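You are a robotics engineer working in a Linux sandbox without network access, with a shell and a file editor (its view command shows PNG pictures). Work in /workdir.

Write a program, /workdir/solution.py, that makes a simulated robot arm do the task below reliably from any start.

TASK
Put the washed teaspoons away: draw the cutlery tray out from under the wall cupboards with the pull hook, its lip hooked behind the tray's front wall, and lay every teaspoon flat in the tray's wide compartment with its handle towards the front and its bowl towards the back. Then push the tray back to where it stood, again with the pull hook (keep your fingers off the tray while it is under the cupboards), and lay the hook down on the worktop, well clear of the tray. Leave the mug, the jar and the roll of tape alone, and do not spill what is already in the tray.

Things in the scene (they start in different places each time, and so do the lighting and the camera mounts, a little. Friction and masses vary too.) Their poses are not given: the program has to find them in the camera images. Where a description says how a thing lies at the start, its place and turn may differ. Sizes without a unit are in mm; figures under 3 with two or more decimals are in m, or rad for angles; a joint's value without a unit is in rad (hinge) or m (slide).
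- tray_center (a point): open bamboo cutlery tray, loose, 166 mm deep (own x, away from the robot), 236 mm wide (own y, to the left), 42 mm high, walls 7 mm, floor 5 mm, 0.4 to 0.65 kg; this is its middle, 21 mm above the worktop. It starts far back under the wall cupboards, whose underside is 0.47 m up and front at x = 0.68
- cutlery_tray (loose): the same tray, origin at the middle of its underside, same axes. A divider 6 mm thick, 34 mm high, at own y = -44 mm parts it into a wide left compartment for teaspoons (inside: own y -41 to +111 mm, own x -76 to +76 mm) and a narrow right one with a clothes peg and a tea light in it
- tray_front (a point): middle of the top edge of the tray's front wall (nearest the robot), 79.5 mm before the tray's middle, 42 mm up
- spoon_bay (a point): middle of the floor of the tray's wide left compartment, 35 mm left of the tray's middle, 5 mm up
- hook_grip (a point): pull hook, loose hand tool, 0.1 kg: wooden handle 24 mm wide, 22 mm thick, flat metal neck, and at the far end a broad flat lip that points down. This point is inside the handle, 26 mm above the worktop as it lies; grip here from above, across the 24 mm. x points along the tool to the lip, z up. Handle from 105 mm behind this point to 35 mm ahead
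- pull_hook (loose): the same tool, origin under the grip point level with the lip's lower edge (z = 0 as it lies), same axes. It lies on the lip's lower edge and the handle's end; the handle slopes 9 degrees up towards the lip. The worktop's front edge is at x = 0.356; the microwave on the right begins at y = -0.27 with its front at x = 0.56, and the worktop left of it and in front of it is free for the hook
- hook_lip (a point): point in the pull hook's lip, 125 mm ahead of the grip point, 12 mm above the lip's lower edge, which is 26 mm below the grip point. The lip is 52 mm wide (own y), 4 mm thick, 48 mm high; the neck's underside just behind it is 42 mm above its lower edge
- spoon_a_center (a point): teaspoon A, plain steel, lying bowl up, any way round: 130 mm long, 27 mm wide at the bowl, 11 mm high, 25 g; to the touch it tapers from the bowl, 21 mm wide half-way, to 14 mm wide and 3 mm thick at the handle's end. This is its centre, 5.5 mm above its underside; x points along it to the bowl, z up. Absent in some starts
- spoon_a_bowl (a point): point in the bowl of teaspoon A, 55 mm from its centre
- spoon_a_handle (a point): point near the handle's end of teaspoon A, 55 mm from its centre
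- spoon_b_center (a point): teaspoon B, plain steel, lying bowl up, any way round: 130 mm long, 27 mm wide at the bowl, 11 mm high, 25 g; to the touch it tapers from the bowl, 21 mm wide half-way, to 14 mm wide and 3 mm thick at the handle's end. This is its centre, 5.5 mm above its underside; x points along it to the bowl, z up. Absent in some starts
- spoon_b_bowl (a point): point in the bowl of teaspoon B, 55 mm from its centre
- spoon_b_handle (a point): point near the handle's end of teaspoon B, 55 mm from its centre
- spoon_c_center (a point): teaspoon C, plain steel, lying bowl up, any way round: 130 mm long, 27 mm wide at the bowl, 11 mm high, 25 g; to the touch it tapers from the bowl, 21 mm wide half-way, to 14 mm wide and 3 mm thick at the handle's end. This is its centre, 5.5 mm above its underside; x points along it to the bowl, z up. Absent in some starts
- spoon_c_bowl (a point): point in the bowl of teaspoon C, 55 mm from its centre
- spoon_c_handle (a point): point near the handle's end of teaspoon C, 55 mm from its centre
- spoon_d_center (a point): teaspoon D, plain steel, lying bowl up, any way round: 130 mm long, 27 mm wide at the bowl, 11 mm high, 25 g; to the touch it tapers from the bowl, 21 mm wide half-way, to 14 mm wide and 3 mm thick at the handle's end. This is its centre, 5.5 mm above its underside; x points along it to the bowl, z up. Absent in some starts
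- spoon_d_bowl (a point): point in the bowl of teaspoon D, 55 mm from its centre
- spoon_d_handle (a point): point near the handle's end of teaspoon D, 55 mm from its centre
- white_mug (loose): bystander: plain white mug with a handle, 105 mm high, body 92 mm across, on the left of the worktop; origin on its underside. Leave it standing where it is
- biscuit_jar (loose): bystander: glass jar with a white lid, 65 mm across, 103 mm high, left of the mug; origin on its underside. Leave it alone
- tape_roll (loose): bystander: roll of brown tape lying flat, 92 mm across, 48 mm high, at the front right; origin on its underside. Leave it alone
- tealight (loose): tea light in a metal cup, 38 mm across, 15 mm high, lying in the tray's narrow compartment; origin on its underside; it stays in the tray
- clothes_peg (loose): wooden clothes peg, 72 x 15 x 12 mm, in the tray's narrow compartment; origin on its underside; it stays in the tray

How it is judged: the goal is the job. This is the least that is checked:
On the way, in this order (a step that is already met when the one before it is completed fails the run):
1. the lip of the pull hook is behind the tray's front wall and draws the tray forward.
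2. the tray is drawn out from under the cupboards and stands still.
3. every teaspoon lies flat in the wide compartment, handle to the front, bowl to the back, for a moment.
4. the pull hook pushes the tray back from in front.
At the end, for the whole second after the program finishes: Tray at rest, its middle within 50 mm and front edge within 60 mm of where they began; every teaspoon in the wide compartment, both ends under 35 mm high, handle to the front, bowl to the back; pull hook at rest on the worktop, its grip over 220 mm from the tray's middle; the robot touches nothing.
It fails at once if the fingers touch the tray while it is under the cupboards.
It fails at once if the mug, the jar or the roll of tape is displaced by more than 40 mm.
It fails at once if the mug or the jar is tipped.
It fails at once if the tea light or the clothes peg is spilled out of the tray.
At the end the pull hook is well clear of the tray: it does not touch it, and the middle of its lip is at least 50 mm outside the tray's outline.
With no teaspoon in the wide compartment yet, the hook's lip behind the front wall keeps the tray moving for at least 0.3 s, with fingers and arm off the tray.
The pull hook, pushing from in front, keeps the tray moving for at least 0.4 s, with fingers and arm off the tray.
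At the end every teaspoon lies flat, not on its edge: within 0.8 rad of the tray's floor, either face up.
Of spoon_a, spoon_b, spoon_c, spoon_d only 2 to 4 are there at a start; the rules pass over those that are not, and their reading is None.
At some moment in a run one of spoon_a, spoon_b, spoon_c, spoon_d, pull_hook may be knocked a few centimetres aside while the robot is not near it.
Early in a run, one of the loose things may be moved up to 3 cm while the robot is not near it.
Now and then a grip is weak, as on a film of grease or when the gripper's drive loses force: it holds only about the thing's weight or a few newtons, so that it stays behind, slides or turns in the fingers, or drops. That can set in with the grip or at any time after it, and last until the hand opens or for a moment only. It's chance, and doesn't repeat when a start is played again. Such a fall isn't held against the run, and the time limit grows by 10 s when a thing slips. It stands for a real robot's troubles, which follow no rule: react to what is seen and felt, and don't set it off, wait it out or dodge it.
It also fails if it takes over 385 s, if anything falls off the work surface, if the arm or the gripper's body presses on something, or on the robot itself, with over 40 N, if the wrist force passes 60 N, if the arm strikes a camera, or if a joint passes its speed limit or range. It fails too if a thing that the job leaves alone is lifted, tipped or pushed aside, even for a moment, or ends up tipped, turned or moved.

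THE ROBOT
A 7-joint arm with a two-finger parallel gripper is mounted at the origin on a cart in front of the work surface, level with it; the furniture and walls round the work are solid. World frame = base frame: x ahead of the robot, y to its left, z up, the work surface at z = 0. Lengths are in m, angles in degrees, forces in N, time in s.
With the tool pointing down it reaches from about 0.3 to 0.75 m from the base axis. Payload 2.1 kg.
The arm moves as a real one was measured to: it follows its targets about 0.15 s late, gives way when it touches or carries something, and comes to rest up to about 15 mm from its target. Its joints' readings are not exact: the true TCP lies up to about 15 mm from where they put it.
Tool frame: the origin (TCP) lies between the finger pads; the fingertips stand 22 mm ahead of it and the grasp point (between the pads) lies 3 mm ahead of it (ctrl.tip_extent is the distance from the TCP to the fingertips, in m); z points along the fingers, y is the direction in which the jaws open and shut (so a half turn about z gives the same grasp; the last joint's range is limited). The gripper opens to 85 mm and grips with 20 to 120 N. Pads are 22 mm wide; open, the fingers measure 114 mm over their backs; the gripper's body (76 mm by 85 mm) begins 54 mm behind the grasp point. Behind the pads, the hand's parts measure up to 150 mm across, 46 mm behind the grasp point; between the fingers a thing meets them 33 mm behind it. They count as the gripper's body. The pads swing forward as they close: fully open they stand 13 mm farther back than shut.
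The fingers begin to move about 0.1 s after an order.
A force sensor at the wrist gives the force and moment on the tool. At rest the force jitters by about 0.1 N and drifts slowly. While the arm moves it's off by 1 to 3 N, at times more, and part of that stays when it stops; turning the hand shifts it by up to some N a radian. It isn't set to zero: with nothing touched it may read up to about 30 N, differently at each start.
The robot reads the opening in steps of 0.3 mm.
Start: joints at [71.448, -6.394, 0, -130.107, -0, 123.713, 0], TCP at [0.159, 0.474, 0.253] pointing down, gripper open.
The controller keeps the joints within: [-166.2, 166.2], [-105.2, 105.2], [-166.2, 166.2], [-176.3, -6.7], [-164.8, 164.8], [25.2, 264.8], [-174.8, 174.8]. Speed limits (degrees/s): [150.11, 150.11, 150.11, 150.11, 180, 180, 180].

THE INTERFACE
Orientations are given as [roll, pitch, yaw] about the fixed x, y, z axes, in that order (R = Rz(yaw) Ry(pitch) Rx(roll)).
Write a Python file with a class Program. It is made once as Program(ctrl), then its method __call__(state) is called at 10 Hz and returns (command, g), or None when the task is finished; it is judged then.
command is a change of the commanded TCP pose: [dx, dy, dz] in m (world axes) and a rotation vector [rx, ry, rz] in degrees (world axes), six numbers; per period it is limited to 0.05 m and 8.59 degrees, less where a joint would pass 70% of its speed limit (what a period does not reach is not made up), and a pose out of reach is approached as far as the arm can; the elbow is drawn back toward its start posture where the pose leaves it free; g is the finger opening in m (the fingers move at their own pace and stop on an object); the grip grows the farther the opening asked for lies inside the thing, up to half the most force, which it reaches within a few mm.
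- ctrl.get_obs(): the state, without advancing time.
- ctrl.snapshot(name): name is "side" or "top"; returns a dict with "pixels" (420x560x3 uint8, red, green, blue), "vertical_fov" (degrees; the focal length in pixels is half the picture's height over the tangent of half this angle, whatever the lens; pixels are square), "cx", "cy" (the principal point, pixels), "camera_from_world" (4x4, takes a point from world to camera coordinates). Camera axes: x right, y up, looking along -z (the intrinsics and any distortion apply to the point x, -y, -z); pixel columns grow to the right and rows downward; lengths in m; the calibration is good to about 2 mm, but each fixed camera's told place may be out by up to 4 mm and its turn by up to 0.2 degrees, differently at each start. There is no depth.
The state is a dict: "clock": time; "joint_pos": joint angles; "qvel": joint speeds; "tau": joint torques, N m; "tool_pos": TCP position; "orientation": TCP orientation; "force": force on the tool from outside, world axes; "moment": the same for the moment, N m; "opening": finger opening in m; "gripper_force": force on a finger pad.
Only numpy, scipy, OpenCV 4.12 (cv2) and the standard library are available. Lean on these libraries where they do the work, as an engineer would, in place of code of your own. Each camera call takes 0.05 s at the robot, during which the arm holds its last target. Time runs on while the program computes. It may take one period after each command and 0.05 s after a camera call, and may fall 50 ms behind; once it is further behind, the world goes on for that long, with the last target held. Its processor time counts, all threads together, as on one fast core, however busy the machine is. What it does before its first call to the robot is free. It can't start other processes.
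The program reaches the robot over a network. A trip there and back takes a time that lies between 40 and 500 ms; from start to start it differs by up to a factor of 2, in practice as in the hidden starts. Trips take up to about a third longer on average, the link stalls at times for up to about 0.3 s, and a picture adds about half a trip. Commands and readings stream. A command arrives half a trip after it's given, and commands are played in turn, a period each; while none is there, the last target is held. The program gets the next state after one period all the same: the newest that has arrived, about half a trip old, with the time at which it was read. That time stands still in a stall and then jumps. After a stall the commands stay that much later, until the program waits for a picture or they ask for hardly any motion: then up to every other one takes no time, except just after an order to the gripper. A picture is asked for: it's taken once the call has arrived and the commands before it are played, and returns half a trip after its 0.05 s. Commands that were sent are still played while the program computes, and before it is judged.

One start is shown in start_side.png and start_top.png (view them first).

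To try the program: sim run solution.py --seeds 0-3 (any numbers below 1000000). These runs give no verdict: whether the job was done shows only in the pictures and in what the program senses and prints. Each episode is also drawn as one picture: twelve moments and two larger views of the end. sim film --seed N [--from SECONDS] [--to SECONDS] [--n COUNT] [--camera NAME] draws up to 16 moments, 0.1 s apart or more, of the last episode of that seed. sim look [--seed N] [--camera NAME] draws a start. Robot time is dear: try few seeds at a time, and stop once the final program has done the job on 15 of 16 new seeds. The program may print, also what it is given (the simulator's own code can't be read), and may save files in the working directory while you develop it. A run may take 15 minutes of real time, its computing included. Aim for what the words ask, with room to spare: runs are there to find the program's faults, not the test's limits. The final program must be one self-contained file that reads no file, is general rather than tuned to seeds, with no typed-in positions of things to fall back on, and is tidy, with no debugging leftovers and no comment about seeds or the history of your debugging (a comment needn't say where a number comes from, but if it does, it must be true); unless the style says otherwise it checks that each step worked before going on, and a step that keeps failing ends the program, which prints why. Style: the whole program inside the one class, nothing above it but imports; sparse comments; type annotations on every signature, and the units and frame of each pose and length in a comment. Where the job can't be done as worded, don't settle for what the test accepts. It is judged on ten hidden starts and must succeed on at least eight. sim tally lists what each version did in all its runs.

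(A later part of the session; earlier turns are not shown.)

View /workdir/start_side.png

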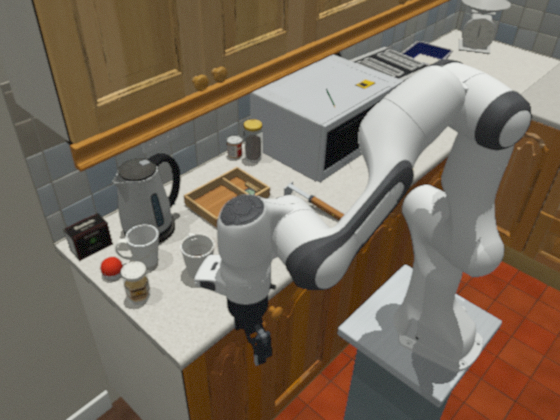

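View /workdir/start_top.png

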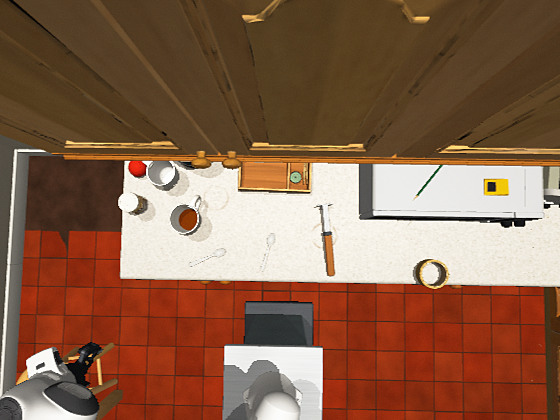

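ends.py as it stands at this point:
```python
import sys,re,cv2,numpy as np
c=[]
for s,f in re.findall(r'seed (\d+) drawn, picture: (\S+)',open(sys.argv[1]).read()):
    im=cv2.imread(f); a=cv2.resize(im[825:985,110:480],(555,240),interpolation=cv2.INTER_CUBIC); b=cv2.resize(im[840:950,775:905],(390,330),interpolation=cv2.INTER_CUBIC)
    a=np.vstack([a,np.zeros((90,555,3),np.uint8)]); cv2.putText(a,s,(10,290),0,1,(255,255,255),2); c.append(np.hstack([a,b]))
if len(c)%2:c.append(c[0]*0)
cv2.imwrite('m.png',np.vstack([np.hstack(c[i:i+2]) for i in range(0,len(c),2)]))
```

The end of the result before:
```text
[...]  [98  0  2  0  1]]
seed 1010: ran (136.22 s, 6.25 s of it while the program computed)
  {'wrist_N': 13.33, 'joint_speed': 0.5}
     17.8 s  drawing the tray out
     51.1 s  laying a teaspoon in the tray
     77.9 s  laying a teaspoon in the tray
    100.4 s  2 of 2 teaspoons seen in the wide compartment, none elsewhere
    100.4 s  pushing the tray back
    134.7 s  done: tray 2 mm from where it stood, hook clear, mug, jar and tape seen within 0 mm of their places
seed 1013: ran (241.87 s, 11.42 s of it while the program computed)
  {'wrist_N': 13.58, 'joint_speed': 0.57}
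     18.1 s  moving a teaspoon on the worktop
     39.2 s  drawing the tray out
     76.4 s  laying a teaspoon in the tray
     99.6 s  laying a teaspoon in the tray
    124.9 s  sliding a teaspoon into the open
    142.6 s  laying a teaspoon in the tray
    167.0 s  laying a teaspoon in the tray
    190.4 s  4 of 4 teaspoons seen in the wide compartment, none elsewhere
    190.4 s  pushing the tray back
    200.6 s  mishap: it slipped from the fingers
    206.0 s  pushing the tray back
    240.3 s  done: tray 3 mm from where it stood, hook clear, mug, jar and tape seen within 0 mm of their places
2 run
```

```bash
cd /workdir && cat src/[0-9]*.py | cmp - solution.py && (sim run solution.py --seeds 2000-2003; sim run solution.py --seeds 2004-2007) > v3.txt; grep -v -e drawn -e printed: -e 's  laying' v3.txt | sed 's/peaks (.*): {/{/'; python3 ends.py v3.txt
```

```bash
cd /workdir && sed -n 1,420p solution.py
```

```text
seed 2000: ran (163.03 s, 7.61 s of it while the program computed)
  {'wrist_N': 17.87, 'joint_speed': 0.47}
     18.3 s  moving a teaspoon on the worktop
     43.0 s  drawing the tray out
    125.9 s  2 of 2 teaspoons seen in the wide compartment, none elsewhere
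    125.9 s  pushing the tray back
    161.5 s  done: tray 7 mm from where it stood, hook clear, mug, jar and tape seen within 3 mm of their places
seed 2001: ran (191.75 s, 9.28 s of it while the program computed)
  {'wrist_N': 14.65, 'joint_speed': 0.47}
     18.4 s  moving a teaspoon on the worktop
     42.0 s  drawing the tray out
    153.5 s  3 of 3 teaspoons seen in the wide compartment, none elsewhere
    153.5 s  pushing the tray back
    190.3 s  done: tray 4 mm from where it stood, hook clear, mug, jar and tape seen within 0 mm of their places
seed 2002: ran (186.07 s, 9.69 s of it while the program computed)
  {'wrist_N': 18.93, 'joint_speed': 0.47}
     18.0 s  moving a teaspoon on the worktop
     40.1 s  drawing the tray out
    149.2 s  3 of 3 teaspoons seen in the wide compartment, none elsewhere
    149.2 s  pushing the tray back
    184.6 s  done: tray 5 mm from where it stood, hook clear, mug, jar and tape seen within 0 mm of their places
seed 2003: ran (187.24 s, 9.24 s of it while the program computed)
  {'wrist_N': 16.79, 'joint_speed': 0.47}
     18.9 s  moving a teaspoon on the worktop
     42.4 s  drawing the tray out
    150.8 s  3 of 3 teaspoons seen in the wide compartment, none elsewhere
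    150.8 s  pushing the tray back
    185.7 s  done: tray 3 mm from where it stood, hook clear, mug, jar and tape seen within 0 mm of their places
4 run
seed 2004: ran (221.58 s, 8.6 s of it while the program computed)
  {'wrist_N': 16.62, 'joint_speed': 0.47}
     17.4 s  moving a teaspoon on the worktop
     37.6 s  drawing the tray out
    170.7 s  4 of 4 teaspoons seen in the wide compartment, none elsewhere
    170.7 s  pushing the tray back
    180.7 s  mishap: it slipped from the fingers
    185.9 s  pushing the tray back
    220.1 s  done: tray 7 mm from where it stood, hook clear, mug, jar and tape seen within 0 mm of their places
seed 2005: ran (163.47 s, 8.43 s of it while the program computed)
  {'wrist_N': 14.91, 'joint_speed': 0.53}
     18.6 s  moving a teaspoon on the worktop
     41.1 s  drawing the tray out
    124.8 s  2 of 2 teaspoons seen in the wide compartment, none elsewhere
    124.8 s  pushing the tray back
    161.9 s  done: tray 3 mm from where it stood, hook clear, mug, jar and tape seen within 0 mm of their places
seed 2006: ran (153.83 s, 7.9 s of it while the program computed)
  {'wrist_N': 12.64, 'joint_speed': 0.49}
     17.9 s  drawing the tray out
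     78.6 s  sliding a teaspoon into the open
    116.9 s  2 of 2 teaspoons seen in the wide compartment, none elsewhere
    116.9 s  pushing the tray back
    152.4 s  done: tray 6 mm from where it stood, hook clear, mug, jar and tape seen within 0 mm of their places
seed 2007: ran (158.93 s, 9.06 s of it while the program computed)
  {'wrist_N': 11.71, 'joint_speed': 0.47}
     18.1 s  drawing the tray out
     80.4 s  sliding a teaspoon into the open
    122.8 s  2 of 2 teaspoons seen in the wide compartment, none elsewhere
    122.8 s  pushing the tray back
    157.5 s  done: tray 4 mm from where it stood, hook clear, mug, jar and tape seen within 0 mm of their places
4 run
```

```text
from collections.abc import Callable, Generator
from itertools import product
from typing import Any

import cv2
import numpy as np
from numpy.typing import ArrayLike
from scipy import interpolate, ndimage, optimize
from scipy.spatial.transform import Rotation


class Program:
    """Draws the cutlery tray out with the hook, lays the teaspoons in it and pushes it back."""

    # Units: m, rad, N, s. Frame: world (= robot base) unless a comment says "own" or "tool".
    # pose: (x m, y m, yaw rad), world, of a thing lying flat; the hook's is that of its grip point.
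    # hand: (x m, y m, z m, yaw rad, pitch rad), world, of the shut fingertips; pitch 0 points down.
    # grip: the same five numbers in the own frame of the thing held, as it lies.
    # snap: a picture from the top camera with its calibration.
    Steps = Generator[tuple[np.ndarray, float], None, Any]

    class Failure(Exception):
        """A step kept failing."""

    class Mishap(Exception):
        """One attempt at a step went wrong."""

    EDGE_X = 0.356  # m, world: front edge of the worktop
    EDGE_Y = 0.51  # m, world: left edge of the worktop
    CUPBOARD = (0.68, 0.47)  # m, world: x of the front, z of the underside
    PELMET = (0.67, 0.395)  # m, world: x of the front, z of the lower edge of the cupboards' trim
    MICROWAVE = (0.56, -0.27, 0.24)  # m, world: x of the front, y of the left side, z of the top
    TRAY = (0.083, 0.118, 0.042)  # m, own: half depth, half width, height
    BAY = (0.076, -0.041, 0.111, 0.005)  # m, tray's own: half depth, right and left y, z of the floor
    LIP = 0.125  # m, hook's own x
    SPOON_LOAD, HOOK_LOAD = (-0.065, 0.065), (-0.105, LIP)  # m, own x of the ends
    OUT_X = 0.577  # m, world: middle of the tray when drawn out
    TRAVEL_Z = 0.13  # m, world: fingertips above the mug and the jar
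    LOOKOUT = (0.30, 0.12, 0.15)  # m, world: fingertips, with the arm out of the camera's way
    # x m, y m (world) and pitch rad at which the fingertips are shown to the camera
    SHOW = ((0.41, 0.28, 0.5), (0.53, 0.06, 0.6), (0.53, -0.03, -0.68), (0.43, -0.28, -0.5))
    TWIST = 2.9  # rad: the most that joint 7 is turned
    # Modified Denavit-Hartenberg rows: a m, d m, alpha degrees
    LINKS = ((0, 0.333, 0), (0, 0, -90), (0, 0.316, 90), (0.0825, 0, 90), (-0.0825, 0.384, -90),
             (0, 0, 90), (0.088, 0.107, 90))
    CELL = 0.003  # m: cell of the search grid
    GRID = np.stack(np.mgrid[0.27:0.84:CELL, -0.6:0.53:CELL], -1)  # m, world x, y
    # Rows: the bands of spoon_zones; columns: the cues of steel_maps
    SPOON_WEIGHTS = np.array([[-0.1, 2.8, -2.2, -2.3, -0.7], [2.1, 3.4, -2.4, -0.1, -1.0],
                              [3.3, 0.2, 0.8, 4.2, -0.8], [-0.5, -1.2, 0.4, 0.5, -0.5],
                              [-2.2, -1.1, -0.2, -1.2, -0.3], [-0.8, 1.8, -0.5, -3.8, -0.8],
                              [4.7, 1.0, 1.9, 2.5, -0.7], [3.5, -0.2, 2.1, 4.0, -0.4],
                              [-1.5, -0.6, -0.8, -2.6, -0.3], [-1.7, -0.7, -1.0, -1.7, -0.3]])
    NO_CUE = (0.4, 0.1, 0.1, 0.2, 0.1)  # stands in where the worktop is hidden
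    SURE_SCORE, DOUBTFUL_SCORE, LOST_SCORE = 1.0, 0.78, 0.5

    def __init__(self, ctrl: Any) -> None:
        self.ctrl = ctrl
        self.steps = self.run()
        self.jaws = 0.085  # m: opening asked for
        self.width: float | None = None  # m: opening on the thing held
        self.slack = 0.0  # m: the jaws closing by more means that it is lost
        self.rising = 0.0  # -1 after the hand went down, 1 after it went up
        self.grip = np.zeros(5)  # on the thing held
        self.trim = np.zeros(6)  # m and rad, world: added to the target against sag and friction
        # Seven joint offsets (rad) and a shift (m, world) that match the readings to the camera
        self.offsets = np.zeros(10)
        self.covariance = np.diag([0.007] * 7 + [0.005, 0.005, 0.003]) ** 2
        self.bystanders: dict[str, tuple] = {}  # x, y, radius, height: m, world
        self.spoon_count = 0
        self.spoons_laid = 0
        self.misses: list[np.ndarray] = []  # poses at which a grip did not work
        self.mishaps_in_a_row = 0
        self.tray: np.ndarray  # pose, as last seen
        self.hook: np.ndarray | None = None  # pose, as last seen
        self.hook_yaw = 0.0  # rad, world: about where its lip points
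        self.spoons: list[np.ndarray] = []  # poses, as last seen
        self.snap: dict  # of the last survey
        self.hand: np.ndarray  # the hand asked for
        cv2.setNumThreads(1)

    def __call__(self, state: dict) -> tuple[np.ndarray, float] | None:
        self.sense(state)
        try:
            return next(self.steps, None)
        except (self.Failure, self.Mishap) as failure:
            self.say(f"giving up: {failure}")
            return None

    def say(self, text: str) -> None:
        print(f"{self.state['clock']:5.1f} s  {text}")

    # ---- geometry ----

    @staticmethod
    def wrap(angle: ArrayLike) -> np.ndarray:
        return (np.asarray(angle) + np.pi) % (2 * np.pi) - np.pi

    @staticmethod
    def to_world(pose: ArrayLike, own: ArrayLike) -> np.ndarray:
        # own: m, (..., 2) or (..., 3) in the frame of the pose; a third column is kept as it is
        c, s = np.cos(pose[2]), np.sin(pose[2])
        out = np.array(own, float)
        out[..., :2] = out[..., :2] @ [[c, s], [-s, c]] + pose[:2]
        return out

    @staticmethod
    def to_own(pose: ArrayLike, world: ArrayLike) -> np.ndarray:
        # m, world to x, y in the frame of the pose
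        c, s = np.cos(pose[2]), np.sin(pose[2])
        return (np.asarray(world)[..., :2] - pose[:2]) @ [[c, -s], [s, c]]

    @staticmethod
    def at_height(xy: ArrayLike, z: ArrayLike) -> np.ndarray:
        # m, in the frame of xy
        xy = np.asarray(xy)[..., :2]
        return np.concatenate([xy, np.broadcast_to(z, xy.shape[:-1])[..., None]], -1)

    @staticmethod
    def box_distance(own: np.ndarray, half: ArrayLike) -> np.ndarray:
        # m, signed, from own x, y to a rectangle about the origin
        d = np.abs(own) - half[:2]
        return np.linalg.norm(np.maximum(d, 0), axis=-1) + np.minimum(d.max(-1), 0)

    @staticmethod
    def spoon_distance(own: np.ndarray) -> np.ndarray:
        # m, signed, from own x, y to a teaspoon's visible outline
        x, y = own[..., 0], own[..., 1]
        bowl = (np.hypot((x - 0.044) / 0.021, y / 0.0135) - 1) * 0.016
        half_width = np.interp(x, [-0.06, 0.01], [0.0065, 0.003])
        return np.minimum(bowl, np.maximum(np.abs(y) - half_width, np.abs(x + 0.015) - 0.05))

    @staticmethod
    def project(snap: dict, points: ArrayLike) -> np.ndarray:
        # m, world to pixels (column, row)
        view = snap["camera_from_world"]
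        cam = np.asarray(points) @ view[:3, :3].T + view[:3, 3]
        focal = len(snap["pixels"]) / 2 / np.tan(np.radians(snap["vertical_fov"]) / 2)
        return [snap["cx"], snap["cy"]] + focal * cam[..., :2] / cam[..., 2:] * [-1, 1]

    # ---- vision ----

    def sample(self, snap: dict, image: np.ndarray, points: np.ndarray) -> np.ndarray:
        # points: m, world, (rows, columns, 3)
        uv = self.project(snap, points).astype(np.float32)
        return cv2.remap(np.asarray(image, np.float32), uv, None, cv2.INTER_LINEAR)

    def hull_mask(self, snap: dict, points: ArrayLike) -> np.ndarray:
        # points: m, world
        mask = np.zeros(snap["pixels"].shape[:2], np.uint8)
        hull = cv2.convexHull(np.round(self.project(snap, points) * 16).astype(np.int32))
        return cv2.fillConvexPoly(mask, hull, 1, shift=4) > 0

    def box_mask(self, snap: dict, pose: ArrayLike, xs: tuple, ys: tuple, zs: tuple) -> np.ndarray:
        # xs, ys, zs: m, extent of a box in the frame of the pose
        return self.hull_mask(snap, self.to_world(pose, list(product(xs, ys, zs))))

    def search(self, snap: dict, feature: np.ndarray, template: Callable, reach: float, z: float,
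               yaws: np.ndarray) -> tuple[np.ndarray, np.ndarray]:
        """Best score and yaw in each grid cell of a template (own x, y to weight) at height z, m."""
        flat = self.sample(snap, feature, self.at_height(self.GRID, z))
        best, best_yaw = np.full(flat.shape[:2], -np.inf), np.zeros(flat.shape[:2])
        n = round(reach / self.CELL)
        flat = cv2.copyMakeBorder(flat, n, n, n, n, cv2.BORDER_CONSTANT)
        patch = np.stack(np.mgrid[-n:n + 1, -n:n + 1], -1) * self.CELL
        for yaw in yaws:
            kernel = template(self.to_own((0, 0, yaw), patch)).astype(np.float32)
            score = cv2.matchTemplate(flat, kernel, cv2.TM_CCORR)
            best_yaw[score > best] = yaw
            best = np.maximum(best, score)
        return best, best_yaw

    def peak(self, score: np.ndarray, yaw: np.ndarray) -> tuple[np.ndarray, float]:
        cell = np.unravel_index(score.argmax(), score.shape)
        return np.r_[self.GRID[cell], yaw[cell]], score[cell]

    def refine(self, snap: dict, feature: np.ndarray, own: np.ndarray, weights: np.ndarray,
               pose: np.ndarray) -> tuple[np.ndarray, float]:
        """The pose near the given one at which weighted own points (m) collect most of a feature."""
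        def cost(trial: np.ndarray) -> float:
            return -np.vdot(self.sample(snap, feature, self.to_world(trial, own)[None]), weights)

        feature = feature.astype(np.float32)
        simplex = pose + np.vstack([np.zeros(3), np.diag([0.003, 0.003, 0.04])])
        fit = optimize.minimize(cost, pose, method="Nelder-Mead",
                                options={"initial_simplex": simplex, "xatol": 3e-4, "maxfev": 150})
        return np.r_[fit.x[:2], self.wrap(fit.x[2])], -fit.fun

    @staticmethod
    def contrast(inside: np.ndarray, outside: np.ndarray) -> np.ndarray:
        return inside / inside.sum() - outside / outside.sum()

    def picture(self) -> dict:
        """A snap with the maps that the detectors share."""
        snap = dict(self.ctrl.snapshot("top"))
        origin = np.zeros(3)
        snap["worktop"] = self.box_mask(snap, origin, (0.38, 0.55), (-0.45, 0.45), (0,))
        white = np.percentile(snap["pixels"][snap["worktop"]], 65, axis=0)
        rgb = (snap["pixels"] + np.float32(4)) / (white + 4).astype(np.float32)
        red, green, blue = np.moveaxis(rgb, -1, 0)
        snap["bright"] = rgb.mean(-1)
        snap["warm"] = np.log(red / blue)
        snap["wood"] = np.clip((snap["warm"] - 0.2) / 0.4, 0, 1)
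        x, z = self.CUPBOARD
        snap["open"] = self.hull_mask(snap, [[self.EDGE_X + 0.012, -0.9, 0], [self.EDGE_X + 0.012, 0.9, 0],
                                             [x - 0.02, -0.6, z], [x - 0.02, 0.6, z]])
        snap["open"] &= self.box_mask(snap, origin, (0.2, 1), (-0.9, self.EDGE_Y - 0.018), (0,))
        snap["not_red"] = green > 0.42 * red
        snap["grey"] = (1 - snap["wood"]) * (snap["bright"] > 0.25) * (green < 1.15 * red)
        return snap

    def find_tray(self, snap: dict) -> np.ndarray | None:
        def template(own: np.ndarray) -> np.ndarray:
            d = self.box_distance(own, self.TRAY)
            front = np.where(own[..., 0] < -0.05, 3, 1)
            return self.contrast(front * ((d < 0) & (d > -0.016)), front * ((d > 0) & (d < 0.016)))

        wood = (snap["wood"] - 0.5) * snap["open"]
        pose, _ = self.peak(*self.search(snap, wood, template, 0.165, 0.03, np.radians(np.arange(-36, 37, 4))))
        walls = [(np.linspace((-0.08, s * 0.118, 0.042), (0.08, s * 0.118, 0.042), 80), (0, s * 0.004, 0))
                 for s in (-1, 1)]
        walls += [(np.linspace((s * 0.083, -0.11, z), (s * 0.083, 0.11, z), 110), (s * 0.004, 0, 0))
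                  for s, z in ((-1, 0.0), (1, 0.042))]
        edge = np.vstack([line + k * np.array(step) for k in (-1, -0.4, 0.4, 1) for line, step in walls])
        pose, score = self.refine(snap, wood, edge, np.repeat([2, -2], len(edge) // 2) / len(edge), pose)
        return pose if score > 0.15 else None

    def find_hook(self, snap: dict, tray: np.ndarray) -> np.ndarray | None:
        """Pose of the grip point."""
        def template(own: np.ndarray) -> np.ndarray:
            d = self.box_distance(own + [0.0385, 0], (0.0665, 0.012))
            return self.contrast(d < 0, (d > 0) & (d < 0.01))

        wood = np.clip((snap["warm"] - 0.25) / 0.5, 0, 1)
        # Where the handle overhangs the worktop it is told from the red floor by its green.
        floor = self.box_mask(snap, np.zeros(3), (0.24, 0.4), (-0.5, 0.5), (0,)) & ~snap["open"]
        green = snap["pixels"][..., 1]
        wood *= snap["open"] | floor & (green > np.median(green[floor]) + 25)
        wood[self.tray_mask(snap, tray, 0.002)] = 0
        yaws = self.hook_yaw + np.radians(np.arange(-78, 79, 6))
        pose, _ = self.peak(*self.search(snap, wood, template, 0.12, 0.03, yaws))
        own = np.stack(np.mgrid[-0.1155:0.04:0.001, -0.023:0.024:0.002], -1).reshape(-1, 2)
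        pose, score = self.refine(snap, wood, self.at_height(own, 0.03 + 0.158 * own[:, 0]), template(own), pose)
        return pose if score > 0.45 else None

    def tray_mask(self, snap: dict, tray: np.ndarray, margin: float) -> np.ndarray:
        x, y = np.add(self.TRAY[:2], margin)  # m, own
        return self.box_mask(snap, tray, (-x, x), (-y, y), (0, self.TRAY[2]))

    def bystander_mask(self, snap: dict, x: float, y: float, radius: float, height: float, taper: float) -> np.ndarray:
        # m, world; its radius on the worktop is less by the taper
        return self.hull_mask(snap, [(x + r * np.cos(a), y + r * np.sin(a), z) for a in np.arange(0, 6.28, 0.3)
                                     for r, z in ((radius - taper, 0), (radius + 0.001, height))])

    def find_bystanders(self, snap: dict, taken: np.ndarray) -> dict[str, tuple]:
        """Mug, jar and tape as upright cylinders: x, y, radius, height in m, world."""
        def ring(feature: np.ndarray, z: float, *radii: float) -> np.ndarray:
            # Mean between two radii (m) about each cell, at height z (m, world)
            def template(own: np.ndarray) -> np.ndarray:
                r = np.linalg.norm(own, axis=-1)
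                band = (r >= radii[0]) & (r < radii[1])
                return band / band.sum()
            return self.search(snap, feature, template, radii[1], z, np.zeros(1))[0]

        def best(score: np.ndarray, where: np.ndarray) -> np.ndarray:
            return self.GRID[where][score[where].argmax()]

        x, y = np.moveaxis(self.GRID, -1, 0)
        bright, wood = np.minimum(snap["bright"], 1.1), snap["wood"] * ~taken
        tea = np.clip((snap["warm"] - 0.5) / 0.5, 0, 1) * ~taken * snap["open"]
        left = (y > 0.1) & (x > 0.45) & (x < 0.69)
        mug = best(ring(tea, 0.03, 0, 0.026) + ring(bright, 0.105, 0.042, 0.046)
                   - ring(bright, 0.105, 0.033, 0.039) - ring(tea, 0.105, 0.044, 0.052), left)
        tan = wood * snap["open"]
        tape = best(ring(tan, 0.03, 0.037, 0.047) - ring(tan, 0.03, 0.054, 0.062) - ring(tan, 0.03, 0, 0.028),
                    (y < -0.3) & (x > self.EDGE_X) & (x < 0.55))
        filling = np.clip(snap["warm"] / 0.4, 0, 1) * snap["not_red"] * snap["open"] * ~taken
        filling *= ~self.bystander_mask(snap, *mug, 0.047, 0.105, 0)
        jar = best(2 * ring(filling, 0.04, 0, 0.03) + ring(bright - 2 * filling, 0.103, 0, 0.031), left & (y > mug[1]))
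        return {"mug": (*mug, 0.046, 0.105), "jar": (*jar, 0.0325, 0.103), "tape": (*tape, 0.046, 0.048)}

    def steel_maps(self, snap: dict, tray: np.ndarray, taken: np.ndarray) -> np.ndarray:
        """Cues from 0 to 1: unlike the worktop's speckle, bluer, redder, thin dark line, broad shadow."""
        pixels = snap["pixels"]
        change = np.log((pixels + np.float32(8)) / (cv2.medianBlur(pixels, 15) + np.float32(8)))
        speckle = change[snap["worktop"]]
        size = np.linalg.norm(speckle, axis=1)
        spread = np.cov(speckle[size <= np.percentile(size, 70)].T) + 1e-5 * np.eye(3)
        surprise = np.linalg.norm(change @ np.linalg.cholesky(np.linalg.inv(spread)), axis=-1)
        warm = np.clip(128 + 300 * snap["warm"], 0, 255)
        tint = (warm - cv2.medianBlur(warm.round().astype(np.uint8), 15)) / 15
        dark = cv2.morphologyEx(np.log(snap["bright"]), cv2.MORPH_BLACKHAT, np.ones((3, 3)))
        grain = np.percentile(dark[snap["worktop"]], 75) + 0.004
        maps = np.dstack([np.log(surprise / 2.5 + 1e-6) / np.log(3), -tint * (snap["warm"] < 0.2), tint,
                          (dark / grain - 1) / 2, (-change.mean(-1) - dark - 0.1) / 0.2]).clip(0, 1)
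        maps[taken | ~snap["open"]] = self.NO_CUE
        inner = self.tray_mask(snap, tray, -0.005) & snap["open"]
        maps[inner] = snap["grey"][inner][:, None] * [1, 1, 0, 0, 0]
        return maps.astype(np.float32)

    def spoon_zones(self, own: np.ndarray) -> np.ndarray:
        """Share of own x, y (m) in five bands about the outline, for the handle and then for the bowl."""
        d = self.spoon_distance(own)
        knots = [-0.008, -0.0035, 0, 0.0035, 0.008, 0.013]
        bands = np.stack([np.interp(d, knots, row) for row in np.eye(6)[:5]], -1)
        bowl = own[..., :1] > 0.022
        return np.concatenate([bands * ~bowl, bands * bowl], -1)

    def find_mug_handle(self, snap: dict, steel: np.ndarray) -> tuple:
        """A cylinder (m, world) round the mug's handle, which from above looks like a teaspoon's."""
        mug = self.bystanders["mug"][:2]
        own = np.stack(np.mgrid[0.052:0.09:0.002, -0.018:0.019:0.002], -1)  # m, x outwards
        top = self.at_height(own, 0.085)
        weights = self.spoon_zones([0.013, 0] - own) @ self.SPOON_WEIGHTS
        _, yaw = max((np.vdot(weights, self.sample(snap, steel, self.to_world((*mug, yaw), top))), yaw)
                     for yaw in np.radians(np.arange(-110, 31, 3)))
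        return *self.to_world((*mug, yaw), (0.06, 0)), 0.022, 0.095

    def is_worth_a_try(self, spoon: np.ndarray) -> bool:
        """A faint teaspoon counts unless it could be the shadow of hook or tray, or was not there to the touch."""
        ends = self.to_world(spoon, [(-0.05, 0, 0), (0.05, 0, 0)])
        beside = max(self.loose_gap(end[None], [self.tray], self.hook, []) for end in ends) < 0.035
        missed = any(np.linalg.norm(spoon[:2] - miss[:2]) < 0.03 for miss in self.misses)
        return (self.is_over_tray(spoon) or not beside) and not missed

    def find_spoons(self, snap: dict, steel: np.ndarray, expected: int) -> list[np.ndarray]:
        """Poses; half-hidden teaspoons count as long as there are fewer than expected."""
        def template(own: np.ndarray) -> np.ndarray:
            zones = self.spoon_zones(own)
            return zones @ self.SPOON_WEIGHTS / zones.sum()

        own = np.stack(np.mgrid[-0.08:0.082:0.002, -0.026:0.027:0.002], -1).reshape(-1, 2)
        own = self.at_height(own[template(own).any(-1)], 0.007)
        face = own[self.spoon_distance(own) < -0.001]
        mix = np.linalg.svd(self.SPOON_WEIGHTS)[2][:2].T  # two blends of the cues do for the coarse search
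        score, yaw = self.search(snap, steel @ mix, lambda patch: template(patch) @ mix, 0.081, 0.007,
                                 np.radians(np.arange(-180, 180, 5)))
        score[self.GRID[..., 0] > 0.66] = 0
        spoons, sure = [], 0
        for _ in range(14):
            doubtful = self.LOST_SCORE if len(spoons) < expected else self.DOUBTFUL_SCORE
            pose, coarse = self.peak(score, yaw)
            if coarse < 0.65 * doubtful or len(spoons) == 4:
                break
            score[self.box_distance(self.to_own(pose, self.GRID), (0.05, 0.009)) < 0] = 0
            # Neighbours in the tray spoil the score: there it is enough that the shape is filled with steel.
            in_tray = self.is_over_tray(pose)
            pose, total = max((self.refine(snap, steel, own, template(own), pose + [0, 0, turn])
                               for turn in (0, np.pi)), key=lambda fit: fit[1] + 0.1 * in_tray * np.cos(fit[0][2]))
            filled = in_tray and self.sample(snap, steel[..., 1], self.to_world(pose, face)[None]).mean() > 0.7
            if (total > (self.LOST_SCORE if filled else self.SURE_SCORE)
                    or total > doubtful and self.is_worth_a_try(pose)):
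                spoons.append(pose)
                sure += total > self.SURE_SCORE
                steel[self.box_mask(snap, pose, (-0.065, 0.03), (-0.006, 0.006), (0.007,))] = 0
                steel[self.box_mask(snap, pose, (0.025, 0.065), (-0.012, 0.012), (0.007,))] = 0
        if self.hook is not None:  # else its neck may have passed for a teaspoon
            self.spoon_count = max(self.spoon_count, sure)
        return spoons

    def survey(self, expected_spoons: int = 0) -> None:
        """Finds everything in a new picture."""
        snap = self.picture()
        tray = self.find_tray(snap)
        if tray is None:
            raise self.Failure("the tray is not to be seen")
        self.tray, self.hook = tray, self.find_hook(snap, tray)
        taken = self.tray_mask(snap, tray, 0.006)
        if self.hook is not None:
            self.hook_yaw = self.hook[2]
            taken |= self.box_mask(snap, self.hook, (-0.11, 0.13), (-0.017, 0.017), (0, 0.04))
            taken |= self.box_mask(snap, self.hook, (0.117, 0.133), (-0.03, 0.03), (0, 0.048))
        self.bystanders = self.find_bystanders(snap, taken)
        for name, cylinder in self.bystanders.items():
            taken |= self.bystander_mask(snap, *cylinder, 0.008 if name == "mug" else 0)
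        x, y, z = self.MICROWAVE
        taken |= self.box_mask(snap, np.zeros(3), (x, 1), (-1, y), (0, z))
        steel = self.steel_maps(snap, tray, taken)
        self.bystanders["mug handle"] = self.find_mug_handle(snap, steel)
        steel[self.box_mask(snap, np.zeros(3), (0.63, 1), (0.26, 1), (0,))] = self.NO_CUE  # behind mug and jar
        self.spoons = self.find_spoons(snap, steel, expected_spoons)
        self.snap = snap

    # ---- arm ----

    @staticmethod
    def attitude(hand: ArrayLike) -> Rotation:
        return Rotation.from_euler("xyz", [np.pi, hand[4], hand[3]])

    def sense(self, state: dict) -> None:
        self.state = state
        read = Rotation.from_euler("xyz", state["orientation"], degrees=True)
        tip = state["tool_pos"] + read.apply([0, 0, self.ctrl.tip_extent])
        frame, axes, origins = np.eye(4), [], []
        for (a, d, alpha), q in zip(self.LINKS, np.radians(state["joint_pos"])):
            ca, sa, c, s = np.cos(np.radians(alpha)), np.sin(np.radians(alpha)), np.cos(q), np.sin(q)
            frame = frame @ [[c, -s, 0, a], [s * ca, c * ca, -sa, -sa * d],
                             [s * sa, c * sa, ca, ca * d], [0, 0, 0, 1]]
            axes.append(frame[:3, 2])
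            origins.append(frame[:3, 3])
        self.jacobian = np.hstack([np.cross(axes, tip - origins).T, np.eye(3)])
        self.tip, self.turn = tip + self.jacobian @ self.offsets, read  # m, world; world from tool

    def learn(self, rows: np.ndarray, miss: np.ndarray, noise: float) -> None:
        """Kalman update of the offsets: the fingertips were found `miss` (m, world) from their estimate."""
        gain = self.covariance @ rows.T @ np.linalg.inv(rows @ self.covariance @ rows.T
                                                        + noise ** 2 * np.eye(len(rows)))
        self.offsets += gain @ miss
        self.covariance -= gain @ rows @ self.covariance
        self.hand[:3] += self.jacobian @ gain @ miss
        self.sense(self.state)

    def error(self) -> np.ndarray:
        # m and rad, world: from where the hand is to where it should be
        return np.r_[self.hand[:3] - self.tip, (self.attitude(self.hand) * self.turn.inv()).as_rotvec()]

    def tick(self, hand: ArrayLike) -> Steps:
        # Joint friction leaves the hand short of its target on the way down and beyond it on the way up.
        self.rising = np.clip(self.rising + (hand[2] - self.hand[2]) / 0.004, -1, 1)
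        self.hand = np.array(hand, float)
```

View /workdir/m.png

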